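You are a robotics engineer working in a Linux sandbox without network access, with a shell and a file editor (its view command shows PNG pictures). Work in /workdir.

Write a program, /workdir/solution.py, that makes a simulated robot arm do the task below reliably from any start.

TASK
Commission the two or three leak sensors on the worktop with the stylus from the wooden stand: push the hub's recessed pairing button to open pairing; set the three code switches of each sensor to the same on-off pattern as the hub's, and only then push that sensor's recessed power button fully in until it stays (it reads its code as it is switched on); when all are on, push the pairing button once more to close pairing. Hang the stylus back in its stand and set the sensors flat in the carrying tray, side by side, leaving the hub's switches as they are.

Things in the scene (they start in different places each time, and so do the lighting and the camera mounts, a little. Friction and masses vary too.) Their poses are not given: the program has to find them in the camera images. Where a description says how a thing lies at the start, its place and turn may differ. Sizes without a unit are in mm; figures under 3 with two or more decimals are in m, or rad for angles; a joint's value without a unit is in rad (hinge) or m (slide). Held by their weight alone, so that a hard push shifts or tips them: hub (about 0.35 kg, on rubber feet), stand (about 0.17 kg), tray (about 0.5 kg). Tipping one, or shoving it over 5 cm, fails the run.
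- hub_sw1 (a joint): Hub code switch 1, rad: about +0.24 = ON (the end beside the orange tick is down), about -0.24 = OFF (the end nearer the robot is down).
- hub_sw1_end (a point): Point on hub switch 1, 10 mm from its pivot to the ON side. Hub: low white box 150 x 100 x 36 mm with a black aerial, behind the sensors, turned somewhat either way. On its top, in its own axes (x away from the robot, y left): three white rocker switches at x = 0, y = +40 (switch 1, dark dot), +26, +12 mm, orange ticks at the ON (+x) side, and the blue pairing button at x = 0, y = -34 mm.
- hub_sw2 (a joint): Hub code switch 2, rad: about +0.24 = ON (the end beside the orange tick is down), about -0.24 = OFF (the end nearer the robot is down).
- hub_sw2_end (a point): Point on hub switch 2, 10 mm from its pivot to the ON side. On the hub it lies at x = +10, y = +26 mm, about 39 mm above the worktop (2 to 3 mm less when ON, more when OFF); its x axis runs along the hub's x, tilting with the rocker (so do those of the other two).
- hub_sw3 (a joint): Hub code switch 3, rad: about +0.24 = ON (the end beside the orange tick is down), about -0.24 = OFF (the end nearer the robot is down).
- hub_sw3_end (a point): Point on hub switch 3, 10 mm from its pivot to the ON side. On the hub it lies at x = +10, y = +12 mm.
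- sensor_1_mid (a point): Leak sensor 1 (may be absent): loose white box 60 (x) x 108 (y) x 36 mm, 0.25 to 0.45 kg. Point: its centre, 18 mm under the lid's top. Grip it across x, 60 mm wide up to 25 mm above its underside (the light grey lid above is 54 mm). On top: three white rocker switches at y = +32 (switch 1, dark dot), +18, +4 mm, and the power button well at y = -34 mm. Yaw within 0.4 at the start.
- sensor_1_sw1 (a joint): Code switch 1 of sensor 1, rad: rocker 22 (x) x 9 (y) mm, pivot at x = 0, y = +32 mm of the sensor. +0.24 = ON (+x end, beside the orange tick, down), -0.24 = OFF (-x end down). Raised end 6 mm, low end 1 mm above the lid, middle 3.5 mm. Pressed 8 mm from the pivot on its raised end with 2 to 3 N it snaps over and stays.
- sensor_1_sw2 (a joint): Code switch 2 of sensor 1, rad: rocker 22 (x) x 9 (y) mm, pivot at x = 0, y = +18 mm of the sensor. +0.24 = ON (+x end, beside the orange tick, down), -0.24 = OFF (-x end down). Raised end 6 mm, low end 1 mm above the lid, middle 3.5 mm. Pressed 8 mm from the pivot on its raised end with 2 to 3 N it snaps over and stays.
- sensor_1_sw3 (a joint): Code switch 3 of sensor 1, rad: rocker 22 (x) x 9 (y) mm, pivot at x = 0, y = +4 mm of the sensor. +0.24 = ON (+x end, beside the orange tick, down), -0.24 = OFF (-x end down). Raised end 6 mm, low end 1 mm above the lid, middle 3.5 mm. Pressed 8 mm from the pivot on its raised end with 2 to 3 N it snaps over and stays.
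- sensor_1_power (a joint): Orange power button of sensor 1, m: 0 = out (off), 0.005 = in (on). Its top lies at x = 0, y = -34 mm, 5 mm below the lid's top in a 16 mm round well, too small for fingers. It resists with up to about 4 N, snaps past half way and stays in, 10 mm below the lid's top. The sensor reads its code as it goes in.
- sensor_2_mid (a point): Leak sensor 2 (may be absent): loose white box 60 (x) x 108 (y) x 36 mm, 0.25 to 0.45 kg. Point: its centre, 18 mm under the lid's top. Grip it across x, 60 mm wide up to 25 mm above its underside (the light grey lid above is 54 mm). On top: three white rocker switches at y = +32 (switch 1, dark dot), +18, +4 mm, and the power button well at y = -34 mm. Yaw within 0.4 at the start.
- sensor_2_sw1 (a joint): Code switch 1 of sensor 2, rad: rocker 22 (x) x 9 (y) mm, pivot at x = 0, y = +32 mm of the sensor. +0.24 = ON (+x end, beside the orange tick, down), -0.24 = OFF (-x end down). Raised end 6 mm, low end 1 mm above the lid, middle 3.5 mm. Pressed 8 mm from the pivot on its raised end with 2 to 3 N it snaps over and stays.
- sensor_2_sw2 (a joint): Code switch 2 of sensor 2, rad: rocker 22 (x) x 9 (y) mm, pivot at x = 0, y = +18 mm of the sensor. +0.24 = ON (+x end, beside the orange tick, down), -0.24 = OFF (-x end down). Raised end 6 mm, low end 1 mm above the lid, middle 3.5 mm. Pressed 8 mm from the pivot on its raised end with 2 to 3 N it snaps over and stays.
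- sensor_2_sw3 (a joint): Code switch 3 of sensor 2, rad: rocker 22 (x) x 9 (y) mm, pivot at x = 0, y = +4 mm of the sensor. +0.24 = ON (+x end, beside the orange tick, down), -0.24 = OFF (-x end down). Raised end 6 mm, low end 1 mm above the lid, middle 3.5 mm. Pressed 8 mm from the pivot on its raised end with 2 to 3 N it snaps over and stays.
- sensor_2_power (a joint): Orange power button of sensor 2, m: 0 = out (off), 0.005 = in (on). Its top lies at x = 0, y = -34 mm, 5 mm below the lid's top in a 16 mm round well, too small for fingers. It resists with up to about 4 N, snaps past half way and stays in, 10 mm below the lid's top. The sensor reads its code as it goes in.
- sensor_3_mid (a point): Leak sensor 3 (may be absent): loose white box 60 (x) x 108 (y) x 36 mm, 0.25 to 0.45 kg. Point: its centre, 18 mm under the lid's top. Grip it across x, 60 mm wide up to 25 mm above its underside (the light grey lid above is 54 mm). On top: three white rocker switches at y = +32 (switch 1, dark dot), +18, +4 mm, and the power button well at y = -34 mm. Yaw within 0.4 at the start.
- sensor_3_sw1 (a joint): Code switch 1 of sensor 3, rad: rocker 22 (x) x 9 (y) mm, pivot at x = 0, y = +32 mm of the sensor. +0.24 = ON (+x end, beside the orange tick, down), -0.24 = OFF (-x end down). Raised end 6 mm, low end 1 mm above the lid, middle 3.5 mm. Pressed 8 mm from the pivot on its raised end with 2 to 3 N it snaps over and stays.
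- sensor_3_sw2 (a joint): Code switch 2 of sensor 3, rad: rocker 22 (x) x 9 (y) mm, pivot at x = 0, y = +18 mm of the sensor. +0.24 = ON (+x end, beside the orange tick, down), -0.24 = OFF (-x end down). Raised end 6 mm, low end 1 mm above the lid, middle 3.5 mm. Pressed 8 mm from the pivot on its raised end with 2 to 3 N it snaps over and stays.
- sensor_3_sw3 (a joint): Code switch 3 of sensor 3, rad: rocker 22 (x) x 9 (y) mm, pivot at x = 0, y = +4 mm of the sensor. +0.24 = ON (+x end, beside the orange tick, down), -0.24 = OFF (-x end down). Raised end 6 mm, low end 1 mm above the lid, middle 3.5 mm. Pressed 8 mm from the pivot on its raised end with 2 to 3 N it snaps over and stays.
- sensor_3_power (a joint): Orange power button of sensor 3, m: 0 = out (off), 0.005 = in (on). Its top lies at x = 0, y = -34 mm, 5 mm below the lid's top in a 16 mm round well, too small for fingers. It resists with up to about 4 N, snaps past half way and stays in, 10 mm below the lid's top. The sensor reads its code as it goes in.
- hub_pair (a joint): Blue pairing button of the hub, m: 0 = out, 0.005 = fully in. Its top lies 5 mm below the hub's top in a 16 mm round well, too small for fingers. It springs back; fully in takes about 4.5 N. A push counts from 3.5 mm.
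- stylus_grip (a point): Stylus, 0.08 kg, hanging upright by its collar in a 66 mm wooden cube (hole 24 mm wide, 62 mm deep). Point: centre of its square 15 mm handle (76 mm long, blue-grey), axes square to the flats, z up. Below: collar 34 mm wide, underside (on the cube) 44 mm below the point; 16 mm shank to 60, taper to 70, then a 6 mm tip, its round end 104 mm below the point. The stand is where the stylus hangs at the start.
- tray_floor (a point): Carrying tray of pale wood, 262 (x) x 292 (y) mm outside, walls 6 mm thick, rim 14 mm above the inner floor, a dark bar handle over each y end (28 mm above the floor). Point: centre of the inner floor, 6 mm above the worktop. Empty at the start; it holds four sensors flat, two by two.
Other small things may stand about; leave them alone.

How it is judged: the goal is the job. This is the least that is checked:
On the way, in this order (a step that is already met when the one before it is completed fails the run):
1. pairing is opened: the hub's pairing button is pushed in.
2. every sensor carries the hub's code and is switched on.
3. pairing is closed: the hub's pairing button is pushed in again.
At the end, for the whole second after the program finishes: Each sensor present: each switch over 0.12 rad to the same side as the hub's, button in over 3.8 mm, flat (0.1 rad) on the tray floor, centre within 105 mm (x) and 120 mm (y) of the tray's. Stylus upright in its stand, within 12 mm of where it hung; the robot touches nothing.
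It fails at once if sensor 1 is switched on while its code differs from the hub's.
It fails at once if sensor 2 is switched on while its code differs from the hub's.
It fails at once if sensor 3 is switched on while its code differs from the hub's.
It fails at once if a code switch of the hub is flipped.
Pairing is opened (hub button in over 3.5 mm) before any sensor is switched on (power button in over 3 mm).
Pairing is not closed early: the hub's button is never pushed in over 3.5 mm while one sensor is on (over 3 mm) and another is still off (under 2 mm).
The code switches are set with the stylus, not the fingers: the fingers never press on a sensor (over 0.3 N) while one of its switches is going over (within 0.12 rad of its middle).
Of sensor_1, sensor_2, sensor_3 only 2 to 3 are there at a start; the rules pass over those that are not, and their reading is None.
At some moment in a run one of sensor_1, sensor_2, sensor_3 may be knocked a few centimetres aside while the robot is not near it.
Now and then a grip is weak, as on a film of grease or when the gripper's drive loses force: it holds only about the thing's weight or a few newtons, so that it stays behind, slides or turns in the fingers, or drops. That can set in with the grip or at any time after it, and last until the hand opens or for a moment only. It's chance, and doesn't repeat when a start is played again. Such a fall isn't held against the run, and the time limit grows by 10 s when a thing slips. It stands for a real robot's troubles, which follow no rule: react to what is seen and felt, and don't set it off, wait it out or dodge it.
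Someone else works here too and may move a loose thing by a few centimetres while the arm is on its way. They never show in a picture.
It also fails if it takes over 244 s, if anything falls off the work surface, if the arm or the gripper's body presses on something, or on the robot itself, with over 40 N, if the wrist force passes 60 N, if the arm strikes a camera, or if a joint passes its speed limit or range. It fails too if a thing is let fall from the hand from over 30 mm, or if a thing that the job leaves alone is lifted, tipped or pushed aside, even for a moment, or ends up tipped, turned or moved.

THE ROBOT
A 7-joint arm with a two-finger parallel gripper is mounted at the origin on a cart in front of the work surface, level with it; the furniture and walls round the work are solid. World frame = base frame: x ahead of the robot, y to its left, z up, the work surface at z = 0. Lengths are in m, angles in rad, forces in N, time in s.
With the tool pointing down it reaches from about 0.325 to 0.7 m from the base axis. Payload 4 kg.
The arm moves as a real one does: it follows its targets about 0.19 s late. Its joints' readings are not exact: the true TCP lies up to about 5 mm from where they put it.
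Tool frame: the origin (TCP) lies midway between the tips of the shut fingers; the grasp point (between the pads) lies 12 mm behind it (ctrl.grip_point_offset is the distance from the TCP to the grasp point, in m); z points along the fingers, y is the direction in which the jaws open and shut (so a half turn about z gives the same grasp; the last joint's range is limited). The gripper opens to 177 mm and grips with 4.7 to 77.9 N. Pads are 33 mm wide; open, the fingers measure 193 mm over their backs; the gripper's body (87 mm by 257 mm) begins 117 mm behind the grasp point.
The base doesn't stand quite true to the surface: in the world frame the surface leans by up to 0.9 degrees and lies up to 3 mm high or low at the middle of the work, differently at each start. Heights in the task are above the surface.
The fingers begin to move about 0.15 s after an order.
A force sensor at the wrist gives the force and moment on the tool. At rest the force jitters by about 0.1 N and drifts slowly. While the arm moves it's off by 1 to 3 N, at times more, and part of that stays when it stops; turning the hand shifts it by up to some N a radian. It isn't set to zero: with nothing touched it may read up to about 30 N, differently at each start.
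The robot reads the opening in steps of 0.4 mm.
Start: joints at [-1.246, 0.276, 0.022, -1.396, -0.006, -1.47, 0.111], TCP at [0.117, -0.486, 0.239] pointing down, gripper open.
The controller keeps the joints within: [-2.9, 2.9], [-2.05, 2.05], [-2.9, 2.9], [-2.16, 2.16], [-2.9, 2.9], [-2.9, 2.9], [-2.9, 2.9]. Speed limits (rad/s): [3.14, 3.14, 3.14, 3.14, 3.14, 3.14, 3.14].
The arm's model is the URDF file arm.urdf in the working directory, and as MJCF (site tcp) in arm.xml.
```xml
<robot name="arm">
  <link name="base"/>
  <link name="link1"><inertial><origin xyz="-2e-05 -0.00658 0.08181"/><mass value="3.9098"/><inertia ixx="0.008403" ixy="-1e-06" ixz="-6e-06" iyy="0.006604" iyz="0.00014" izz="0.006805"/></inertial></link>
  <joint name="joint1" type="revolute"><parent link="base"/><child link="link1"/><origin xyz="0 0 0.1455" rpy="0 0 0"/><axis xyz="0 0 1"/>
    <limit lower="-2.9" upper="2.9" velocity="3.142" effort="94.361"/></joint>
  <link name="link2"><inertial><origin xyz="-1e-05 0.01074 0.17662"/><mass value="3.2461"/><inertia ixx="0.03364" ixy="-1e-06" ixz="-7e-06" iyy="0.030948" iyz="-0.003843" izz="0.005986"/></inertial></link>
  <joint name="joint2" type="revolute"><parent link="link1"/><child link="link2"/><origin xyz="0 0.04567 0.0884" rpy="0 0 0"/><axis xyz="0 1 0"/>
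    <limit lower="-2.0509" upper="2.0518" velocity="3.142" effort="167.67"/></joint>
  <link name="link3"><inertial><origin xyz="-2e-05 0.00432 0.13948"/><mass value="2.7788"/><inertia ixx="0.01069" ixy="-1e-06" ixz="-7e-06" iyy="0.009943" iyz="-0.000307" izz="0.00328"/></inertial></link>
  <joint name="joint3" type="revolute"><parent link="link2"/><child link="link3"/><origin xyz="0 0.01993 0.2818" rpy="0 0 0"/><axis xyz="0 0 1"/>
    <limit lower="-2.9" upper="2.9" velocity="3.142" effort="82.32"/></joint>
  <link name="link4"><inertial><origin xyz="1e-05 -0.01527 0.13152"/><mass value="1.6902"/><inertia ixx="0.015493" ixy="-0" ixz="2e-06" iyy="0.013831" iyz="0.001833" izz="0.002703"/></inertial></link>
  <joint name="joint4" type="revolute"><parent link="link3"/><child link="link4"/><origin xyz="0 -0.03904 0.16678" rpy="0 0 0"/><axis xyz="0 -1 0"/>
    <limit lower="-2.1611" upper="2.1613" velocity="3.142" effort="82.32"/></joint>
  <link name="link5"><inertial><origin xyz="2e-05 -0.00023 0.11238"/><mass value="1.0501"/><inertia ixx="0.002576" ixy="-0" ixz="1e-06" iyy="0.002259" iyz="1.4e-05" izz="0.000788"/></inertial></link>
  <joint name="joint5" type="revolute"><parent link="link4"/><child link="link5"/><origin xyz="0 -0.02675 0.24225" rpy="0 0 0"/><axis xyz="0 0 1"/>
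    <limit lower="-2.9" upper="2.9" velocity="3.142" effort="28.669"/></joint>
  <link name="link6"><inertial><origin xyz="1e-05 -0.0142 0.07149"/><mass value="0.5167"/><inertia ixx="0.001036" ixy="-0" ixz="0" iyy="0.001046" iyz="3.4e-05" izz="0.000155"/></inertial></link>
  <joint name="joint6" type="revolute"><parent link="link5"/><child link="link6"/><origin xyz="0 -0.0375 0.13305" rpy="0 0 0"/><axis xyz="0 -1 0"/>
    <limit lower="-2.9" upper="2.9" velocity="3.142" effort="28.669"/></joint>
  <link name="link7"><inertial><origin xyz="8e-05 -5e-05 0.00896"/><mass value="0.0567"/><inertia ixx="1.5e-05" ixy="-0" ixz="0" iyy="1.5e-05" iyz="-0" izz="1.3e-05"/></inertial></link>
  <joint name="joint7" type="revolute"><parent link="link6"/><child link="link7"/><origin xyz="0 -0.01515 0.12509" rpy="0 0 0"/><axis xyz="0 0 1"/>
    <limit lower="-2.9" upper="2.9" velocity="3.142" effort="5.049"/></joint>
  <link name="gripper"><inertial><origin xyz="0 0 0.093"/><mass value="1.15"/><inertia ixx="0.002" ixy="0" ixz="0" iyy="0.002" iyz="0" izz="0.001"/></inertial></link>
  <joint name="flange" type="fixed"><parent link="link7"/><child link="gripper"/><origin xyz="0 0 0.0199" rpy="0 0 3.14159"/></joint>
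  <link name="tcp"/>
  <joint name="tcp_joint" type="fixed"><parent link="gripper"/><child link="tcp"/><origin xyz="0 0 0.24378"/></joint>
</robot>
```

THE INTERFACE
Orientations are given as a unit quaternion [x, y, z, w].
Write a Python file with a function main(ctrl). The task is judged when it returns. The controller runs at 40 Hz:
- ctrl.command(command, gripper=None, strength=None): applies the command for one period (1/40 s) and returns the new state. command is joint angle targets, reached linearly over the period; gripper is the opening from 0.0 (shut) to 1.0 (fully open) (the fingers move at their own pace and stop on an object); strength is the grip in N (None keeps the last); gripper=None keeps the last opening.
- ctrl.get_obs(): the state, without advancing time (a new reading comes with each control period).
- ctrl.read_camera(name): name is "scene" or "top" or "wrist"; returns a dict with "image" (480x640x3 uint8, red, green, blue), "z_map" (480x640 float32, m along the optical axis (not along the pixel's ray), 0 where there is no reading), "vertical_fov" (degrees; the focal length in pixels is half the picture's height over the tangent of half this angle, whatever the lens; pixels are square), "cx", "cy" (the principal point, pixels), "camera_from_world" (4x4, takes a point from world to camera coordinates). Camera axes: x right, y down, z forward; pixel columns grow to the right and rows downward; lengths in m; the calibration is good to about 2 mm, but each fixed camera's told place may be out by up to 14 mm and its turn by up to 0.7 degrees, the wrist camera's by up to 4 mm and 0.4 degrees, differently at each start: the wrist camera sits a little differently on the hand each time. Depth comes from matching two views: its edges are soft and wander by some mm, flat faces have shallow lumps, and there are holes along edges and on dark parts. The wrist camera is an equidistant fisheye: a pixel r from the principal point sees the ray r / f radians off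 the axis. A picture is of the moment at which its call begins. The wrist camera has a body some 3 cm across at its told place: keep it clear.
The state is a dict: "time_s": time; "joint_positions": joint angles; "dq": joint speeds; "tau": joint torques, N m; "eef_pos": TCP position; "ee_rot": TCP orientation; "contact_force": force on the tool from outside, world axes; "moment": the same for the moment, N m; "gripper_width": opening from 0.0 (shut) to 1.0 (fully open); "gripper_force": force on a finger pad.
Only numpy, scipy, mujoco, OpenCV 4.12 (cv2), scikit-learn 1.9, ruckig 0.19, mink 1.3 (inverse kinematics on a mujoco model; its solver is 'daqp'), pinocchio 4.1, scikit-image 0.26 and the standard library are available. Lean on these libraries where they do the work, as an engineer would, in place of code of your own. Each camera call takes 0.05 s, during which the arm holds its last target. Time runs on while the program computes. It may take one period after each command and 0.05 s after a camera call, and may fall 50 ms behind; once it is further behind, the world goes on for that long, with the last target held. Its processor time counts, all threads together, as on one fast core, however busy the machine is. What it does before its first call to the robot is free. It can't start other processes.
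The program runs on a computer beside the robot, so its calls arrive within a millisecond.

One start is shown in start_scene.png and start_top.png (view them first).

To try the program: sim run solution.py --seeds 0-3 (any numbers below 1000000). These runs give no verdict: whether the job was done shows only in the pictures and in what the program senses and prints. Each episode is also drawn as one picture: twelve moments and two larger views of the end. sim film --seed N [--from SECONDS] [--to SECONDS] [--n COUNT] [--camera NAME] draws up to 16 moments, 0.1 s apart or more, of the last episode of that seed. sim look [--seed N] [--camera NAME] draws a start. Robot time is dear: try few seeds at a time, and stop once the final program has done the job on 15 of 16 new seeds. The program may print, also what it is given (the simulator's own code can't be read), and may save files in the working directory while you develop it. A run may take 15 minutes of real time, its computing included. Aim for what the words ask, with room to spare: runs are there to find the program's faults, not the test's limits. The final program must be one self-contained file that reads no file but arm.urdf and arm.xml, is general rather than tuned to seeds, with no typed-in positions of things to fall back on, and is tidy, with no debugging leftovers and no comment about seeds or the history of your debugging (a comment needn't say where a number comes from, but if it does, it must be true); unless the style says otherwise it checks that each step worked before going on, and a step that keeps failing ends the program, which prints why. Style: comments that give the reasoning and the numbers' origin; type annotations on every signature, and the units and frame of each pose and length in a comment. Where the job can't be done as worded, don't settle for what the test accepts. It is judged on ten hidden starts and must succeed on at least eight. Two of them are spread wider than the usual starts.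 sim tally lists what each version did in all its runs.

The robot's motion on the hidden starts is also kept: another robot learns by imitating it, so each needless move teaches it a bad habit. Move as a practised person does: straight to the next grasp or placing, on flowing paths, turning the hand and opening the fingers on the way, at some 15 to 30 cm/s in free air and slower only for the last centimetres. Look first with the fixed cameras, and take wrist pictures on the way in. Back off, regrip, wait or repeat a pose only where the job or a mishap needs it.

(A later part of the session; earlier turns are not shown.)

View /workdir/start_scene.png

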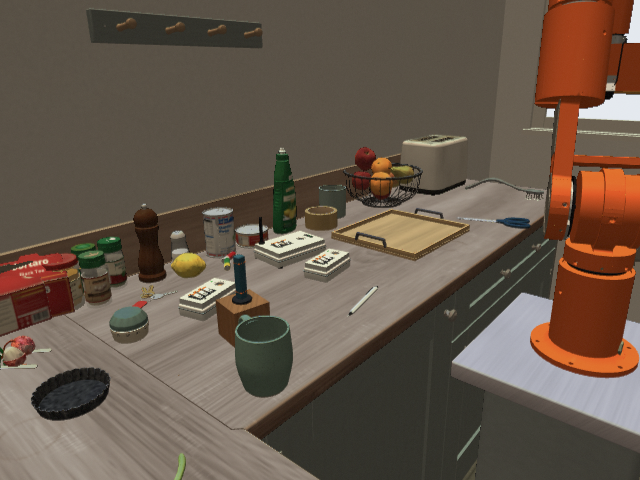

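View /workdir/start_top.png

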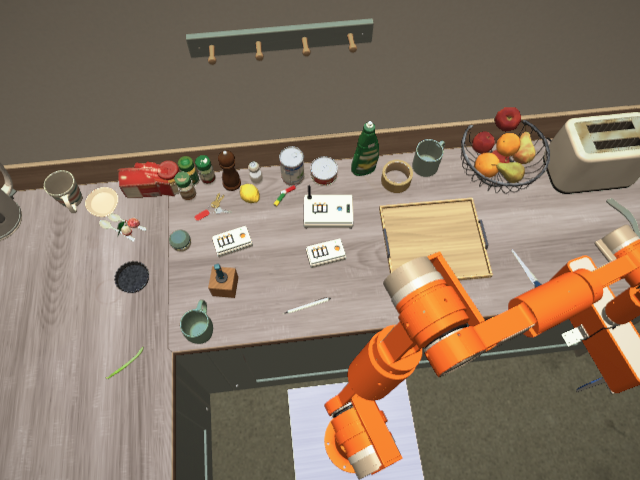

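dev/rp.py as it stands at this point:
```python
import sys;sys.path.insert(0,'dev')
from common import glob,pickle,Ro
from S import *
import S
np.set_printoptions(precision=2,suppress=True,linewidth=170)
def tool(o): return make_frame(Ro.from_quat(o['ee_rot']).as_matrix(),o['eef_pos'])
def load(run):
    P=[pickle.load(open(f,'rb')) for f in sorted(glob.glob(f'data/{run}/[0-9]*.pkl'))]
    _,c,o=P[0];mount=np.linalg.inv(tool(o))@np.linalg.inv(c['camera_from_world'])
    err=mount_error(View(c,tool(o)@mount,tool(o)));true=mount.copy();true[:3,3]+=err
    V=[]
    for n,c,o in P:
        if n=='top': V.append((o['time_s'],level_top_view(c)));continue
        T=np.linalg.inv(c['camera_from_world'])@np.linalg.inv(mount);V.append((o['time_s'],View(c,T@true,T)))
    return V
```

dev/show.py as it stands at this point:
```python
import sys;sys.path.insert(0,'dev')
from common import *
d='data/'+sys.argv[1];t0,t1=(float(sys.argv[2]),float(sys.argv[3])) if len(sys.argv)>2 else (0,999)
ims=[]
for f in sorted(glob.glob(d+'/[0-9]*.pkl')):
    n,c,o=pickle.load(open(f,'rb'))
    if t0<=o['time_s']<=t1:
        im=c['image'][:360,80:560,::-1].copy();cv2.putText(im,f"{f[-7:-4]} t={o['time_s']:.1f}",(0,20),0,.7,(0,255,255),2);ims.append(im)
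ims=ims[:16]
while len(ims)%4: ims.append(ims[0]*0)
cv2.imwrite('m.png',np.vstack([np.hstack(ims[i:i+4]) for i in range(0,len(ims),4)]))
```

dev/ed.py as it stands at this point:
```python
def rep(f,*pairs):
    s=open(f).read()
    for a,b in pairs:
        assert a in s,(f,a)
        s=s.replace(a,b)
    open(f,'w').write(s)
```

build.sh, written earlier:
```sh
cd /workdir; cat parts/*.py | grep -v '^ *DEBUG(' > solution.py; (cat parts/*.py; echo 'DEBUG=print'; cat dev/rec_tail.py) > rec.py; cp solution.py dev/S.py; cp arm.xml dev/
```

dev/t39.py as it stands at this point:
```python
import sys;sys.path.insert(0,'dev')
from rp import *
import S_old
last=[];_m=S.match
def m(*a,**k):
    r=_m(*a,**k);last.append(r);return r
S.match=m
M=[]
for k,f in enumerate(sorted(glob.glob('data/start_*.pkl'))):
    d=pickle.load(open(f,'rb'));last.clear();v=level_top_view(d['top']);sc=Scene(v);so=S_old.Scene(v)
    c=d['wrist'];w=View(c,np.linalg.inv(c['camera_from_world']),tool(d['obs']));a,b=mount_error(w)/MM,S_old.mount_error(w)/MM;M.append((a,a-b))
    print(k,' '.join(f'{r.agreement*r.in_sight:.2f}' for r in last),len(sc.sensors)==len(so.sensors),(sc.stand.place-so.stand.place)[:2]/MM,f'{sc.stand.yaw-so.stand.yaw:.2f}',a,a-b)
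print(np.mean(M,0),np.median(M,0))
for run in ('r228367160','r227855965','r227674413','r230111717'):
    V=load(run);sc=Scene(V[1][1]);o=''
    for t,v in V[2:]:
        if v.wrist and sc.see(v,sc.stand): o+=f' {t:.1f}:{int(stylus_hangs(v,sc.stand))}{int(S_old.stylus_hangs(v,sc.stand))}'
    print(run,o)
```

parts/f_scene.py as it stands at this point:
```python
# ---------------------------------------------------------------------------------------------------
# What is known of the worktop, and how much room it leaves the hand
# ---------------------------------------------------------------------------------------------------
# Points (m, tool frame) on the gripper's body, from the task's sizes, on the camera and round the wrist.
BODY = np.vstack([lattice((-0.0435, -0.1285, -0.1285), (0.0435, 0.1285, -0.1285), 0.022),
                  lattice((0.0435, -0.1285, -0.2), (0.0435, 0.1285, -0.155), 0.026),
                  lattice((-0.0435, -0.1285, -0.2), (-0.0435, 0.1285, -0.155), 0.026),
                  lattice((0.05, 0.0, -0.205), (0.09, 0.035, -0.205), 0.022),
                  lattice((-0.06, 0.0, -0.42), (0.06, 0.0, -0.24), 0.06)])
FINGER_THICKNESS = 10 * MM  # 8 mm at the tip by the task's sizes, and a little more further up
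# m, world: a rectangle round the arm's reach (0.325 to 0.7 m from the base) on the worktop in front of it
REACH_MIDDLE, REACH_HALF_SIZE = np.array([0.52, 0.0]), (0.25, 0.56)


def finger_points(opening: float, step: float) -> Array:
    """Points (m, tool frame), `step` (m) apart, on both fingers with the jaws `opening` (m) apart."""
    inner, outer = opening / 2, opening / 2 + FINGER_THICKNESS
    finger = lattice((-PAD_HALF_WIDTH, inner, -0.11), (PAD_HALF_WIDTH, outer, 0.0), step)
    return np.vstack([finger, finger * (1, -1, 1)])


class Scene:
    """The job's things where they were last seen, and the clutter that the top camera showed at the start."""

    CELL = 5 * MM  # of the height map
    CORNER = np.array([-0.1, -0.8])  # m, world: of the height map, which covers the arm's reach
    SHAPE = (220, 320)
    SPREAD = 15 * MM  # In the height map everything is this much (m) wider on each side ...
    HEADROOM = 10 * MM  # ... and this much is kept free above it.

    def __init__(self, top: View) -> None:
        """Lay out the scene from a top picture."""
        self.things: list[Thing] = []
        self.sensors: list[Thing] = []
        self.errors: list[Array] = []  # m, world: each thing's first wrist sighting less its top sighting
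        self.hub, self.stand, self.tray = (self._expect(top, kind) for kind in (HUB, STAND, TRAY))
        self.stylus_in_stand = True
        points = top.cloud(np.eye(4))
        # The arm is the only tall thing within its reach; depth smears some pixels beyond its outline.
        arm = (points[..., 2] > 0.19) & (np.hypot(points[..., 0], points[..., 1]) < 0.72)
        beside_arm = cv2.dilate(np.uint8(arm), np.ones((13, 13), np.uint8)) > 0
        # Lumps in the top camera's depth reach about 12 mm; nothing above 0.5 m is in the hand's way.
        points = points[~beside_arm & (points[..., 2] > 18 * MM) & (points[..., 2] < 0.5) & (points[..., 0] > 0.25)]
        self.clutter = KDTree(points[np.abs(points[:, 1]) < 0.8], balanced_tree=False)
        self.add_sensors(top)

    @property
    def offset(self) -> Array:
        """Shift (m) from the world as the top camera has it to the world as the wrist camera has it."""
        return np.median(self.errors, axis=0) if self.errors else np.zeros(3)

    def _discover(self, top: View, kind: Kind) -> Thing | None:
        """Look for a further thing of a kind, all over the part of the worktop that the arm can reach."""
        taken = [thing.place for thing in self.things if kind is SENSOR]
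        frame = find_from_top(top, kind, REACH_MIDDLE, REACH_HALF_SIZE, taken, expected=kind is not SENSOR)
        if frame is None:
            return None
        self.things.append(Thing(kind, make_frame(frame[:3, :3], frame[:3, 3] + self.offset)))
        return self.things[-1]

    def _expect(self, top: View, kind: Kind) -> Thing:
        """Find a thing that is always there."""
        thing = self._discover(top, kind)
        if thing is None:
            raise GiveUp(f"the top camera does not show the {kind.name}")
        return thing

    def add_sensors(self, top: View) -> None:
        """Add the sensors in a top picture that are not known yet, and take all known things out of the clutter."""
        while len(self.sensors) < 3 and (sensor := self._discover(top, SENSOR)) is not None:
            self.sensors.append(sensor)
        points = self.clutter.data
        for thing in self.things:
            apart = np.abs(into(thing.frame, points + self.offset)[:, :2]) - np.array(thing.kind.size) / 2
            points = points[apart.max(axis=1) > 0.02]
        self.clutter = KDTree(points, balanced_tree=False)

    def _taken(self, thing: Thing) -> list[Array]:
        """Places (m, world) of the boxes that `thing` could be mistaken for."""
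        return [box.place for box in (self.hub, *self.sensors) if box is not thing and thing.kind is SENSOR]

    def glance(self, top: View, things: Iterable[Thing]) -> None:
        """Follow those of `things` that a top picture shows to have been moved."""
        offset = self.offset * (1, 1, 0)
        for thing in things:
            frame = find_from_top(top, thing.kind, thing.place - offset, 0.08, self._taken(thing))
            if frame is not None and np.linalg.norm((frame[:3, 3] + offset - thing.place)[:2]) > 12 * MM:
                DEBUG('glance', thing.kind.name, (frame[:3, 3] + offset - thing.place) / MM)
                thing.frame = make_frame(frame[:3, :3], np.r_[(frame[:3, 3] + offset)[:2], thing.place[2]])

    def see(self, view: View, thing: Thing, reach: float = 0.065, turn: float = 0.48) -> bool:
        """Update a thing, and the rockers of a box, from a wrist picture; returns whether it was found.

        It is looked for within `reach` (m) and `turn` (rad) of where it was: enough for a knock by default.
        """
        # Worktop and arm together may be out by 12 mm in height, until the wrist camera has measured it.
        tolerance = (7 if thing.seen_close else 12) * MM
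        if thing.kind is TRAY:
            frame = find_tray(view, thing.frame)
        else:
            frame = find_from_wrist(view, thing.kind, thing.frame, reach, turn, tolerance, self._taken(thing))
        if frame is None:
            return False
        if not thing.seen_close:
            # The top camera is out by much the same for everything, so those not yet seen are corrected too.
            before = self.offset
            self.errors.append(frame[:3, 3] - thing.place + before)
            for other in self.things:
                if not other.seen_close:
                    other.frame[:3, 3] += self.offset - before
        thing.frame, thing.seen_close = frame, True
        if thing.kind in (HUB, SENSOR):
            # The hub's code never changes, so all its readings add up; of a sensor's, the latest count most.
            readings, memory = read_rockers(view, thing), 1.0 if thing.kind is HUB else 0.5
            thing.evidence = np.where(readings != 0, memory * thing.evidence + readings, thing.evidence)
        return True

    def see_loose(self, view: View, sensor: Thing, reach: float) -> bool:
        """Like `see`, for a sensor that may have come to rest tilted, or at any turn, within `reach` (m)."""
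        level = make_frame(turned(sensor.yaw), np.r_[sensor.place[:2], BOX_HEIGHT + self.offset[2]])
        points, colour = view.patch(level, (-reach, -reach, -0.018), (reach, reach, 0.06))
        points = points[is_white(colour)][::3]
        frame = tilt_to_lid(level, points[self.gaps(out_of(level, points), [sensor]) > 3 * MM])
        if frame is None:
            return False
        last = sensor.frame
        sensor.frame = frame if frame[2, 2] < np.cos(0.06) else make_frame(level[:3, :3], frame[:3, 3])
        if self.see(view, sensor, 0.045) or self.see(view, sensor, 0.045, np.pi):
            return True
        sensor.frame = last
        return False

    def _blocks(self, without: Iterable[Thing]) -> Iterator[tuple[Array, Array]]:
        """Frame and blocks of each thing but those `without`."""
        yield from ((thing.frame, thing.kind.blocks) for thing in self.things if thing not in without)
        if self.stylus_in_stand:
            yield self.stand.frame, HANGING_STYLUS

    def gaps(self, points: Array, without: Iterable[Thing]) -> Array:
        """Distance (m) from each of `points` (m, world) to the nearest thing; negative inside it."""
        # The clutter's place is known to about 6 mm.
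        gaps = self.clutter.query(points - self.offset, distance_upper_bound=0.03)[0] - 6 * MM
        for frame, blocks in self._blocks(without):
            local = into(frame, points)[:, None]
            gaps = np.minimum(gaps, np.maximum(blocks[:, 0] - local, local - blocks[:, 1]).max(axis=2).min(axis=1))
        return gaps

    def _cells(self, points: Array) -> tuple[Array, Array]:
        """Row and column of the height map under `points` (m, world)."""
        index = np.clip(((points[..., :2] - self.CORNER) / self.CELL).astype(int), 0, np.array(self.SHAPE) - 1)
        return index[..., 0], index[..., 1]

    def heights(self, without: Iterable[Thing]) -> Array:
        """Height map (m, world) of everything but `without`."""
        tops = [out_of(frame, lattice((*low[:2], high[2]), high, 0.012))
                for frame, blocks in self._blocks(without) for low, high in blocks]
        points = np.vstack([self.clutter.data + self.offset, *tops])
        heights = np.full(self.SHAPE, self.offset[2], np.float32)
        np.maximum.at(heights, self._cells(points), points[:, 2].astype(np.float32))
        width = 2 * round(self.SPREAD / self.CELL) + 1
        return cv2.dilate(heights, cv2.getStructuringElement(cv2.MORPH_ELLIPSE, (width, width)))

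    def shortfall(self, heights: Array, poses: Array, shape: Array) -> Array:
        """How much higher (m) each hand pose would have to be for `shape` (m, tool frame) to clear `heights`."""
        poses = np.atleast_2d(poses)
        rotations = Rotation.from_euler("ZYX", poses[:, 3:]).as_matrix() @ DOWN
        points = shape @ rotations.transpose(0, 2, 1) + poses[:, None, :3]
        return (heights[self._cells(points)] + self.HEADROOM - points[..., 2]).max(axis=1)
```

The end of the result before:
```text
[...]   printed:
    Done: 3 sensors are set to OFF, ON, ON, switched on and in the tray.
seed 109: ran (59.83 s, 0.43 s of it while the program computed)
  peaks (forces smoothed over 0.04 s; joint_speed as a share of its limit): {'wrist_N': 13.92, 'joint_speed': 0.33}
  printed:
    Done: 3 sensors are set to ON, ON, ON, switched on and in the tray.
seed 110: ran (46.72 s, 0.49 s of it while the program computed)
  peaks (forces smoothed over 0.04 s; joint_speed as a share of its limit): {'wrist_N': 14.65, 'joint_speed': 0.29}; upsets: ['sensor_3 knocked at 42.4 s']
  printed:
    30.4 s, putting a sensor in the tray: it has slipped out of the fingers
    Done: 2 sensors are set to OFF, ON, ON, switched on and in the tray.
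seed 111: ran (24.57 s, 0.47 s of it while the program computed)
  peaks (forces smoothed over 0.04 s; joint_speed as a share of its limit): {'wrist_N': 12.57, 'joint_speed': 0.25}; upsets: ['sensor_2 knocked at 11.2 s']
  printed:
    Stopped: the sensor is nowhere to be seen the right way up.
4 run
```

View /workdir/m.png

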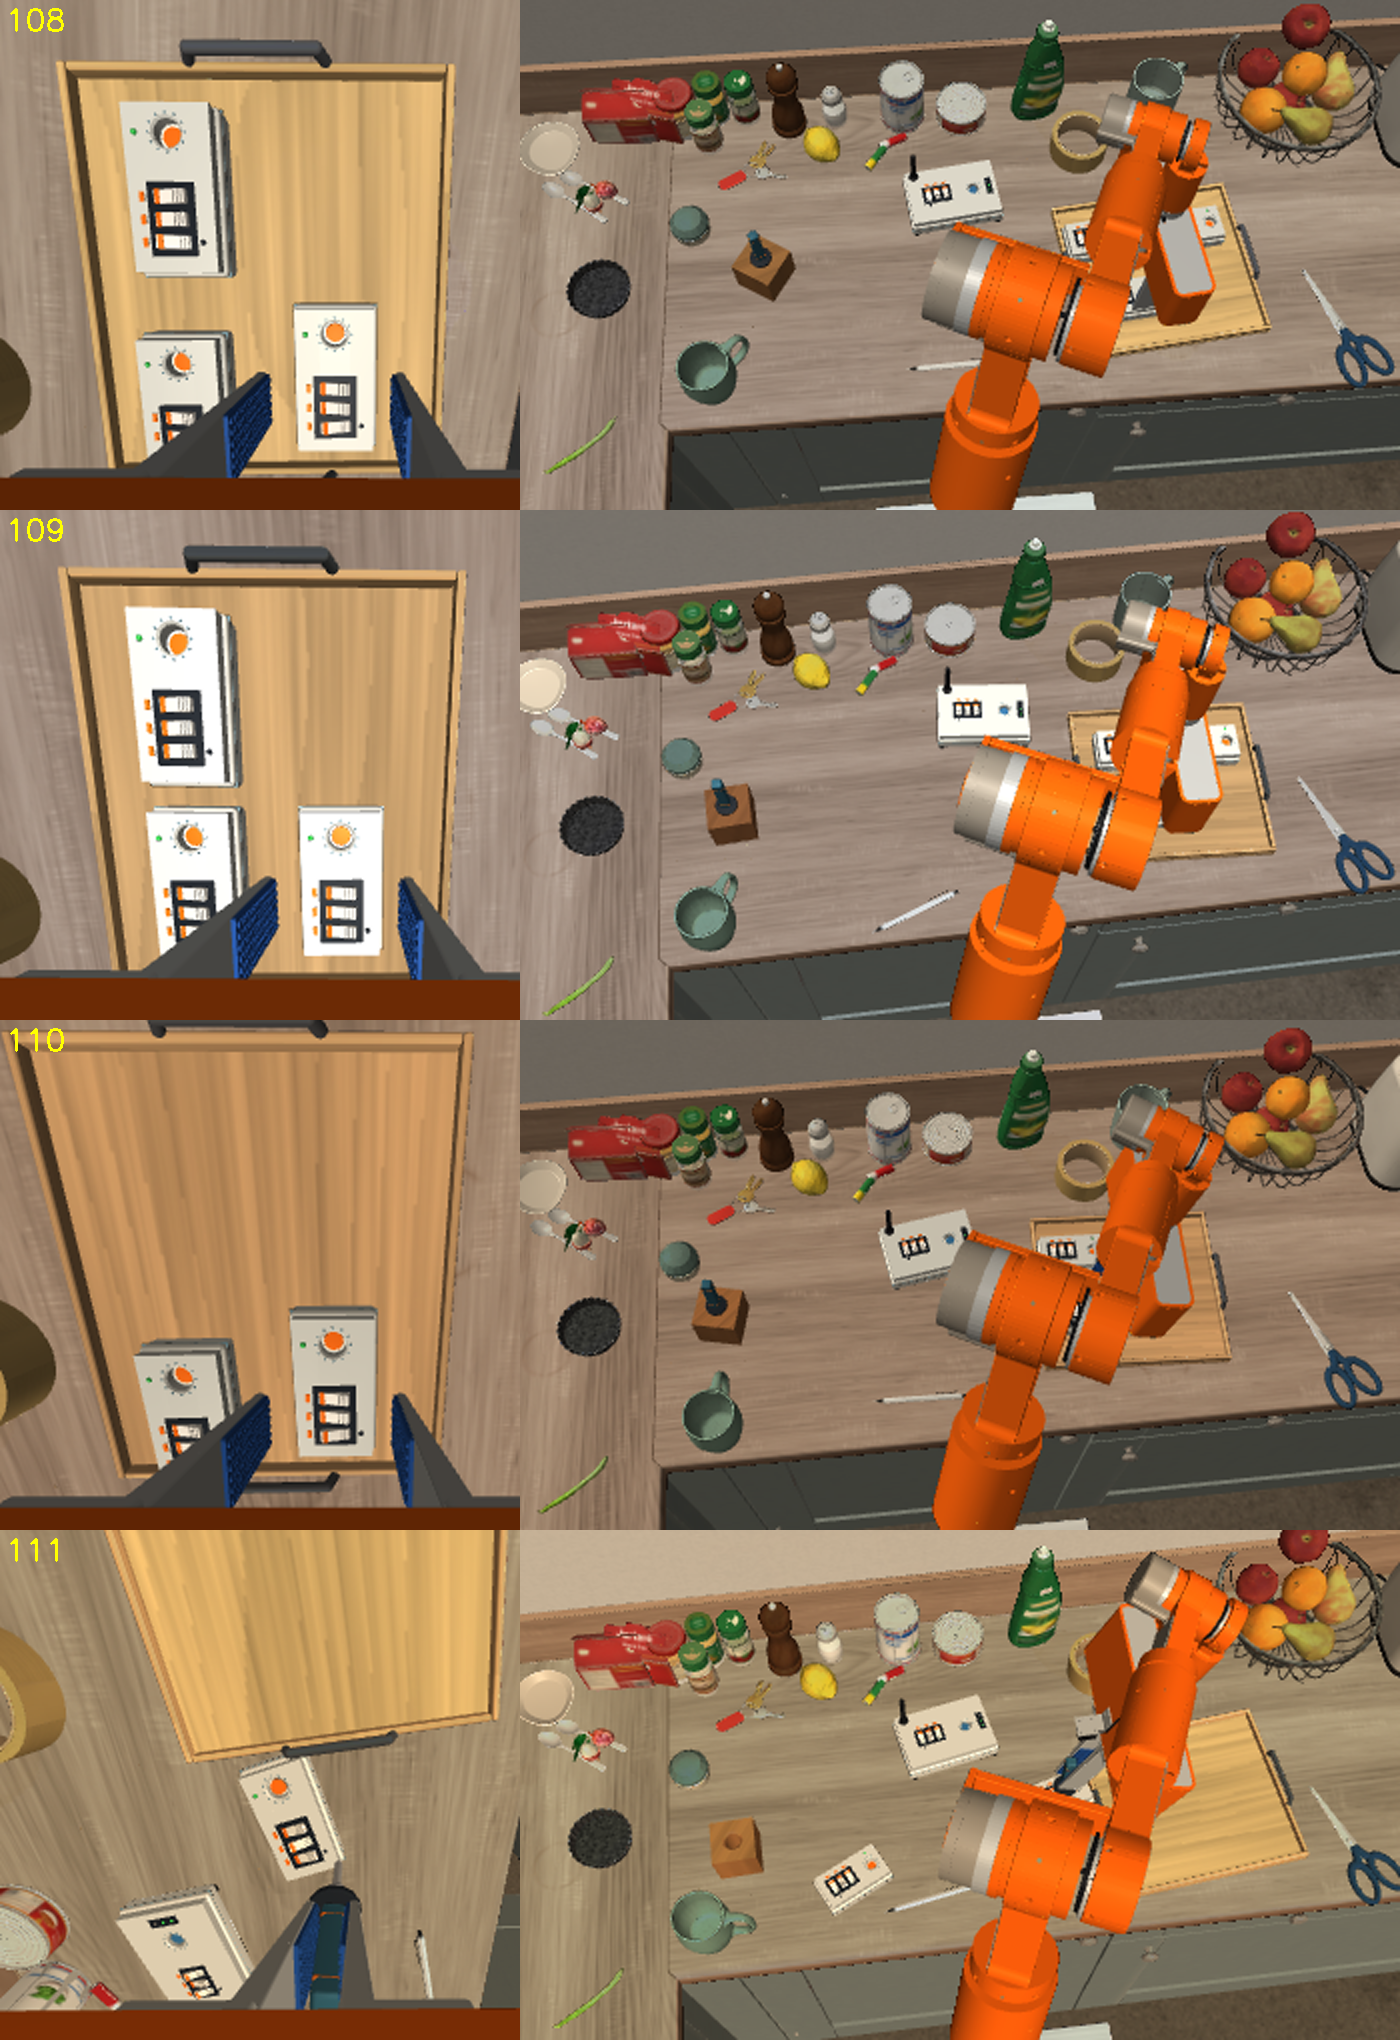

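```bash
cd /workdir && sim run rec.py --seeds 111 | grep -v drawn; r=$(ls -t data | head -1); cat > dev/t40.py <<'E'
import sys;sys.path.insert(0,'dev')
from rp import *
last=[];_m=S.match
def m(*a,**k):
    r=_m(*a,**k);last.append(r);return r
S.match=m
V=load(sys.argv[1]);sc=Scene(V[1][1]);print([f'{r.agreement*r.in_sight:.2f}' for r in last]);ims=[]
for t,v in V[2:]:
    if not v.wrist: continue
    for k,th in enumerate(sc.things):
        c,r=v.project(th.frame,np.zeros((1,3)))[0]
        if not(0<c<640 and 0<r<370) or th.kind not in (SENSOR,HUB): continue
        last.clear();ok=sc.see(v,th);p,col=v.patch(th.frame,(-.025,-.05,-.004),(.025,.05,.004))
        if len(col)>50 and k>2: print(f'{t:.1f} {k} {ok} {last[0].agreement:.2f} {last[0].in_sight:.2f}',np.median(col,0),f'{np.median(col.min(1)/col.max(1)):.2f}')
E
python dev/t40.py $r
```

```text
seed 111: ran (47.05 s, 0.53 s of it while the program computed)
  peaks (forces smoothed over 0.04 s; joint_speed as a share of its limit): {'wrist_N': 13.9, 'joint_speed': 0.25}; upsets: ['sensor_2 knocked at 11.2 s']
  printed:
        stand t=2.6 left=2.25 [10.42 21.61  4.92  0.    0.    0.  ]
        stand t=3.1 left=1.77 [-4.26  1.67 -0.43 -0.    0.    0.  ]
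        stand t=4.5 left=0.40 [-1.58 -1.12 -3.39 12.39  0.    0.  ]
      t=10.0 press hub [  0. -34.] short -1.1
      t=12.8 press sensor [ 7. 18.] short -1.6
      t=14.4 press sensor [-7.  4.] short -1.3
      t=16.4 press sensor [  0. -34.] short -0.9
        sensor t=17.7 left=0.35 [-14.8  -45.44   1.09   0.     0.     0.  ]
      t=19.2 press sensor [-7. 32.] short -1.3
      t=20.9 press sensor [ 7. 18.] short -1.4
      t=22.5 press sensor [-7.  4.] short -1.2
      t=24.5 press sensor [  0. -34.] short -0.9
      t=27.3 press hub [  0. -34.] short -1.2
        tray t=36.2 left=0.11 [-2.11  2.84  0.5  -2.94  0.   -0.  ]
      t=37.1 placed -0.5
        tray t=43.6 left=0.12 [-2.97 -3.84  1.57  0.51  0.    0.  ]
      t=44.5 placed -0.8
    Done: 2 sensors are set to OFF, ON, OFF, switched on and in the tray.
    saved /workdir/data/r231068685 77 end 45.6917
1 run
['0.63', '0.70', '0.42', '0.77', '0.64', '0.29']
2.5 4 True 0.71 0.59 [204. 201. 183.] 0.90
3.0 4 True 0.86 1.00 [205. 202. 184.] 0.90
3.5 3 True 0.72 0.59 [197. 194. 176.] 0.90
3.5 4 True 0.93 1.00 [204. 200. 182.] 0.90
4.0 3 True 0.90 1.00 [202. 198. 180.] 0.89
4.4 3 True 0.91 1.00 [205. 201. 183.] 0.89
4.7 3 True 0.90 0.83 [211. 208. 189.] 0.90
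7.4 3 True 0.93 0.99 [207. 203. 185.] 0.90
7.9 3 True 0.85 1.00 [196. 192. 175.] 0.89
8.3 3 True 0.82 1.00 [188. 184. 167.] 0.89
8.3 4 True 0.92 0.44 [189. 183. 165.] 0.90
8.6 3 True 0.87 0.63 [183. 179. 162.] 0.89
8.6 4 True 0.89 1.00 [187. 183. 166.] 0.89
9.8 4 True 0.89 1.00 [189. 185. 168.] 0.89
10.4 4 True 0.92 1.00 [188. 184. 168.] 0.89
10.9 3 True 0.84 0.85 [184. 181. 164.] 0.89
10.9 4 True 0.93 0.62 [187. 183. 166.] 0.90
11.3 3 True 0.82 1.00 [196. 192. 174.] 0.89
11.6 3 True 0.85 0.90 [209. 205. 186.] 0.89
12.6 3 True 0.88 0.90 [212. 208. 189.] 0.89
13.2 3 True 0.88 0.90 [215. 211. 191.] 0.89
13.3 3 True 0.87 0.91 [216. 211. 192.] 0.89
14.2 3 True 0.85 0.83 [214. 210. 191.] 0.90
14.8 3 True 0.87 0.83 [215. 212. 192.] 0.90
15.0 3 True 0.85 0.82 [212. 208. 189.] 0.90
16.2 3 True 0.78 0.71 [206. 202. 184.] 0.90
16.9 3 True 0.82 0.74 [208. 205. 186.] 0.90
17.2 3 True 0.75 0.70 [205. 202. 183.] 0.89
17.6 3 False 0.50 0.63 [196. 193. 175.] 0.89
17.6 4 True 0.93 0.47 [199. 195. 176.] 0.90
17.8 4 True 0.89 0.99 [196. 193. 175.] 0.90
18.1 4 True 0.88 1.00 [193. 189. 172.] 0.89
19.0 4 True 0.86 0.95 [195. 191. 173.] 0.89
19.6 4 True 0.91 0.96 [196. 193. 175.] 0.89
19.7 4 True 0.90 0.95 [195. 191. 173.] 0.89
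20.7 4 True 0.89 0.89 [190. 186. 169.] 0.89
21.2 4 True 0.90 0.91 [192. 188. 171.] 0.89
21.4 4 True 0.90 0.91 [193. 189. 172.] 0.89
22.3 4 True 0.85 0.82 [191. 187. 170.] 0.89
22.8 4 True 0.90 0.84 [192. 189. 171.] 0.89
23.1 4 True 0.88 0.80 [191. 187. 170.] 0.89
24.3 4 True 0.85 0.65 [184. 181. 164.] 0.89
25.0 4 True 0.85 0.73 [187. 184. 167.] 0.89
25.6 4 True 0.91 1.00 [190. 186. 169.] 0.89
25.9 4 True 0.83 1.00 [191. 187. 170.] 0.89
27.1 4 True 0.90 0.95 [191. 188. 171.] 0.90
27.7 4 True 0.87 0.94 [190. 187. 170.] 0.90
28.3 3 True 0.80 0.96 [185. 181. 164.] 0.89
28.3 4 True 0.89 0.50 [187. 182. 165.] 0.90
28.8 3 True 0.84 1.00 [195. 191. 174.] 0.89
29.2 3 True 0.87 1.00 [203. 199. 181.] 0.90
29.5 3 True 0.87 0.81 [209. 205. 187.] 0.90
32.0 3 True 0.91 0.84 [212. 208. 190.] 0.90
32.5 3 True 0.88 0.98 [201. 197. 180.] 0.90
33.0 3 False 0.48 0.53 [191. 188. 171.] 0.90
33.4 4 True 0.93 1.00 [195. 191. 175.] 0.90
33.7 4 True 0.91 0.96 [186. 183. 167.] 0.90
39.8 3 True 0.89 0.75 [200. 196. 179.] 0.90
```

```bash
cd /workdir && ls pics/*_111.png; cp $(ls pics/film_*_111.png | sort -t_ -k2 -n | head -1) m3.png; python dev/show.py r231068685 16 18.3
```

View /workdir/m3.png

View /workdir/m.png

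```text
pics/film_86_111.png
pics/film_87_111.png
```

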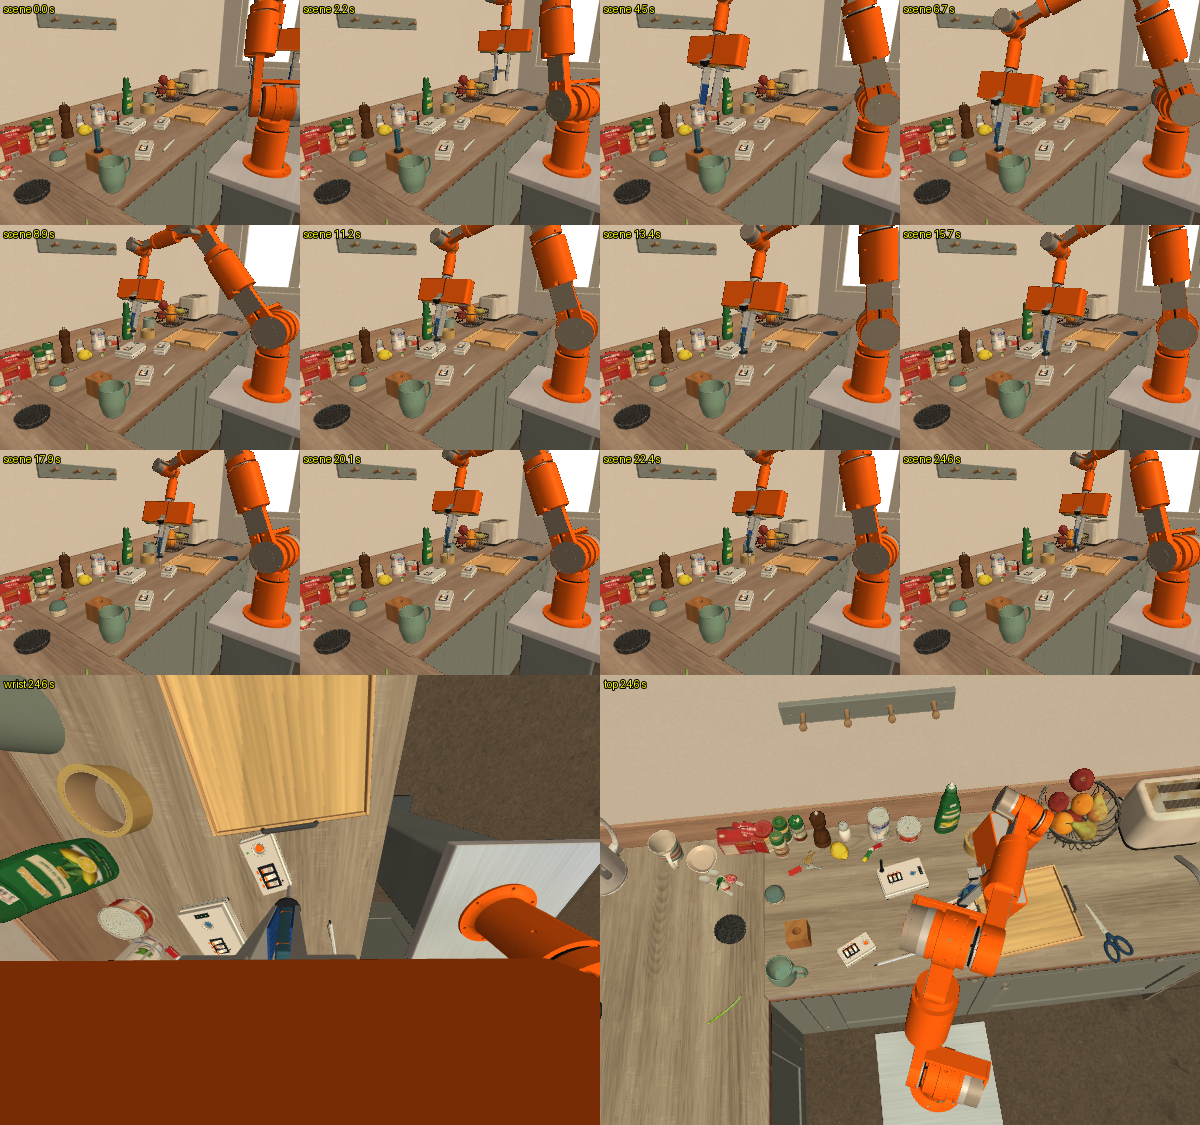

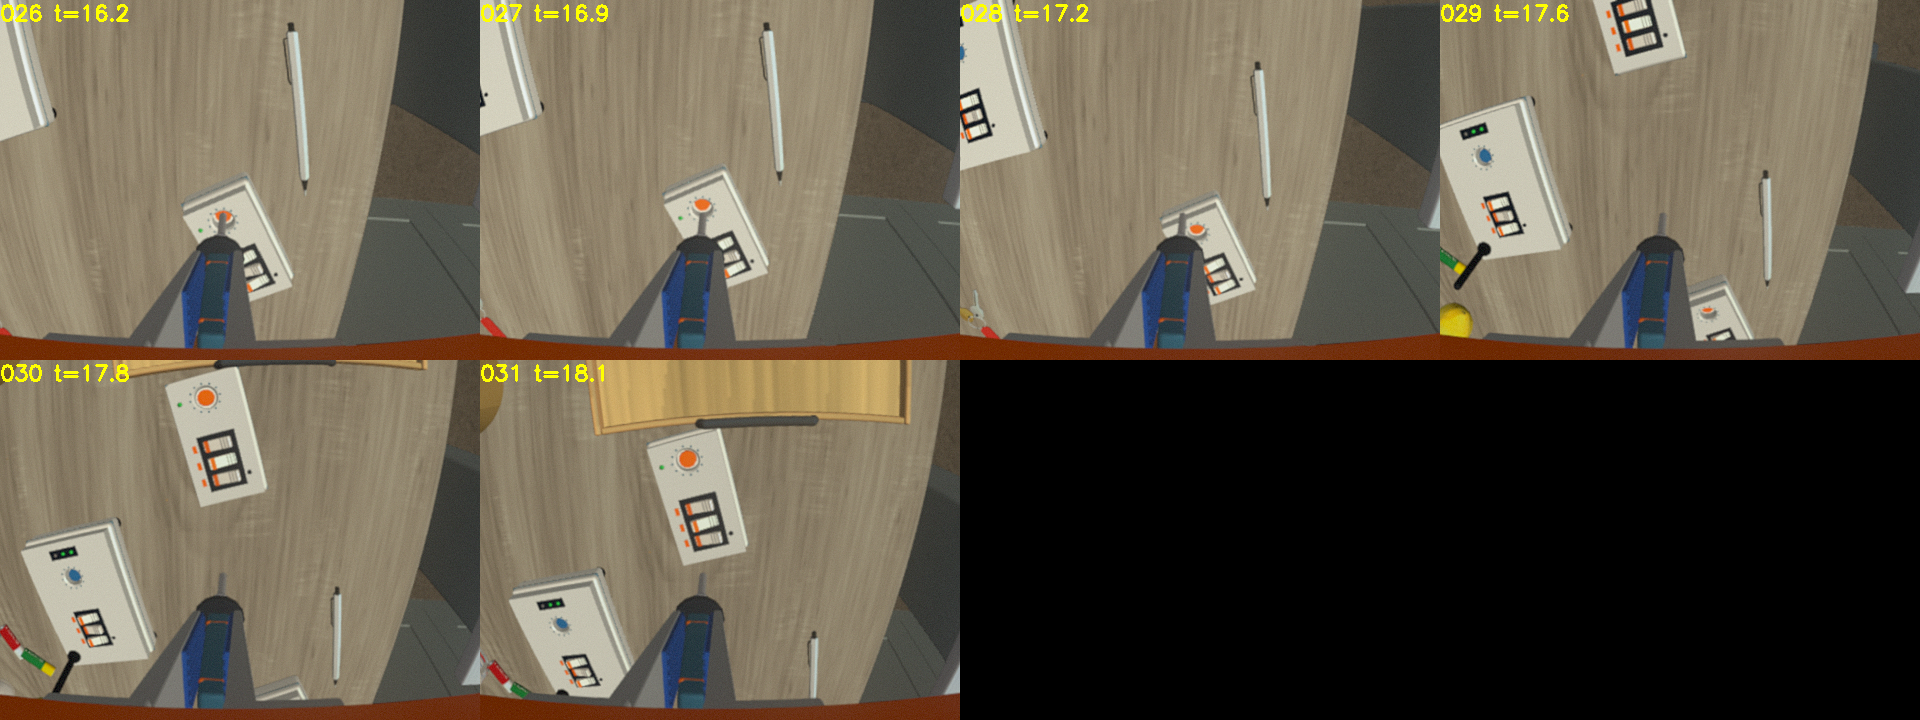

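```bash
cd /workdir && cat > dev/t41.py <<'E'
import sys;sys.path.insert(0,'dev')
from rp import *
last=[];_m=S.match
def m(*a,**k):
    r=_m(*a,**k);last.append(r);return r
S.match=m
for run in sys.argv[1:]:
    V=load(run);sc=Scene(V[1][1])
    for t,v in V[2:]:
        if not v.wrist:
            if t<8:
                last.clear();sc.add_sensors(v);r=last[0];print(run,'offset',sc.offset/MM,f'{r.agreement*r.in_sight:.2f}',r.frame[:3,3],[s.place for s in sc.sensors])
            break
        for th in sc.things:
            c,r=v.project(th.frame,np.zeros((1,3)))[0]
            if 0<c<640 and 0<r<370: sc.see(v,th)
E
R="r231068685 r230121730 r230111717 r230147862 r230150339 r230164882 r230158998"; python dev/t41.py $R
python - <<'E'
import sys;sys.path.insert(0,'dev')
from ed import rep
rep('parts/f_scene.py',
('''        self.things: list[Thing] = []
''','''        self.first_top = top
        self.things: list[Thing] = []
'''),
('''        taken = [thing.place for thing in self.things if kind is SENSOR]
''','''        taken = [thing.place - self.offset for thing in self.things if kind is SENSOR]
'''),
('''            return None
        self.things.append(Thing(kind, make''','''            return None
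        # In a later picture only what was hidden at first is new; the rest is a known thing that was moved.
        _, height = self.first_top.flatten(frame, np.array([6, 10]), 5 * MM)
        if top is not self.first_top and np.mean(height < 20 * MM) > 0.85:
            return None
        self.things.append(Thing(kind, make'''),
('''            frame = find_from_top(top, thing.kind, thing.place - offset, 0.08, self._taken(thing))
''','''            taken = [place - offset for place in self._taken(thing)]
            frame = find_from_top(top, thing.kind, thing.place - offset, 0.08, taken)
'''))
E
sh build.sh; echo; python dev/t41.py $R
```

```text
r231068685 offset [ 4.92 22.18  4.25] 0.40 [ 0.49 -0.12  0.04] [array([0.41, 0.19, 0.04]), array([ 0.52, -0.09,  0.04])]
r230121730 offset [ -4.53 -11.24   4.21] 0.26 [0.55 0.11 0.04] [array([0.44, 0.21, 0.04]), array([0.57, 0.04, 0.04])]
r230111717 offset [ 7.33 11.75  2.83] 0.38 [ 0.45 -0.06  0.04] [array([ 0.5 , -0.04,  0.03]), array([0.59, 0.2 , 0.04])]
r230147862 offset [ 2.91 -6.11  0.52] 0.14 [0.68 0.56 0.04] [array([0.61, 0.3 , 0.04]), array([ 0.48, -0.02,  0.03])]
r230150339 offset [-10.26   7.03  -1.15] 0.20 [0.63 0.45 0.04] [array([0.56, 0.23, 0.03]), array([0.48, 0.09, 0.03])]
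r230164882 offset [  5.03 -23.92   2.31] 0.21 [0.52 0.41 0.04] [array([0.51, 0.07, 0.04]), array([0.53, 0.33, 0.04])]
r230158998 offset [-7.86 17.95  5.23] 0.15 [ 0.77 -0.28  0.04] [array([0.46, 0.18, 0.04]), array([0.61, 0.32, 0.04])]

r231068685 offset [ 4.92 22.18  4.25] 0.31 [0.37 0.42 0.04] [array([0.41, 0.19, 0.04]), array([ 0.52, -0.09,  0.04])]
r230121730 offset [ -4.53 -11.24   4.21] 0.26 [0.55 0.11 0.04] [array([0.44, 0.21, 0.04]), array([0.57, 0.04, 0.04])]
r230111717 offset [ 7.33 11.75  2.83] 0.32 [ 0.45 -0.06  0.04] [array([ 0.5 , -0.04,  0.03]), array([0.59, 0.2 , 0.04])]
r230147862 offset [ 2.91 -6.11  0.52] 0.14 [0.68 0.56 0.04] [array([0.61, 0.3 , 0.04]), array([ 0.48, -0.02,  0.03])]
r230150339 offset [-10.26   7.03  -1.15] 0.20 [0.63 0.45 0.04] [array([0.56, 0.23, 0.03]), array([0.48, 0.09, 0.03])]
r230164882 offset [  5.03 -23.92   2.31] 0.21 [0.52 0.41 0.04] [array([0.51, 0.07, 0.04]), array([0.53, 0.33, 0.04])]
r230158998 offset [-7.86 17.95  5.23] 0.15 [ 0.77 -0.28  0.04] [array([0.46, 0.18, 0.04]), array([0.61, 0.32, 0.04])]
```

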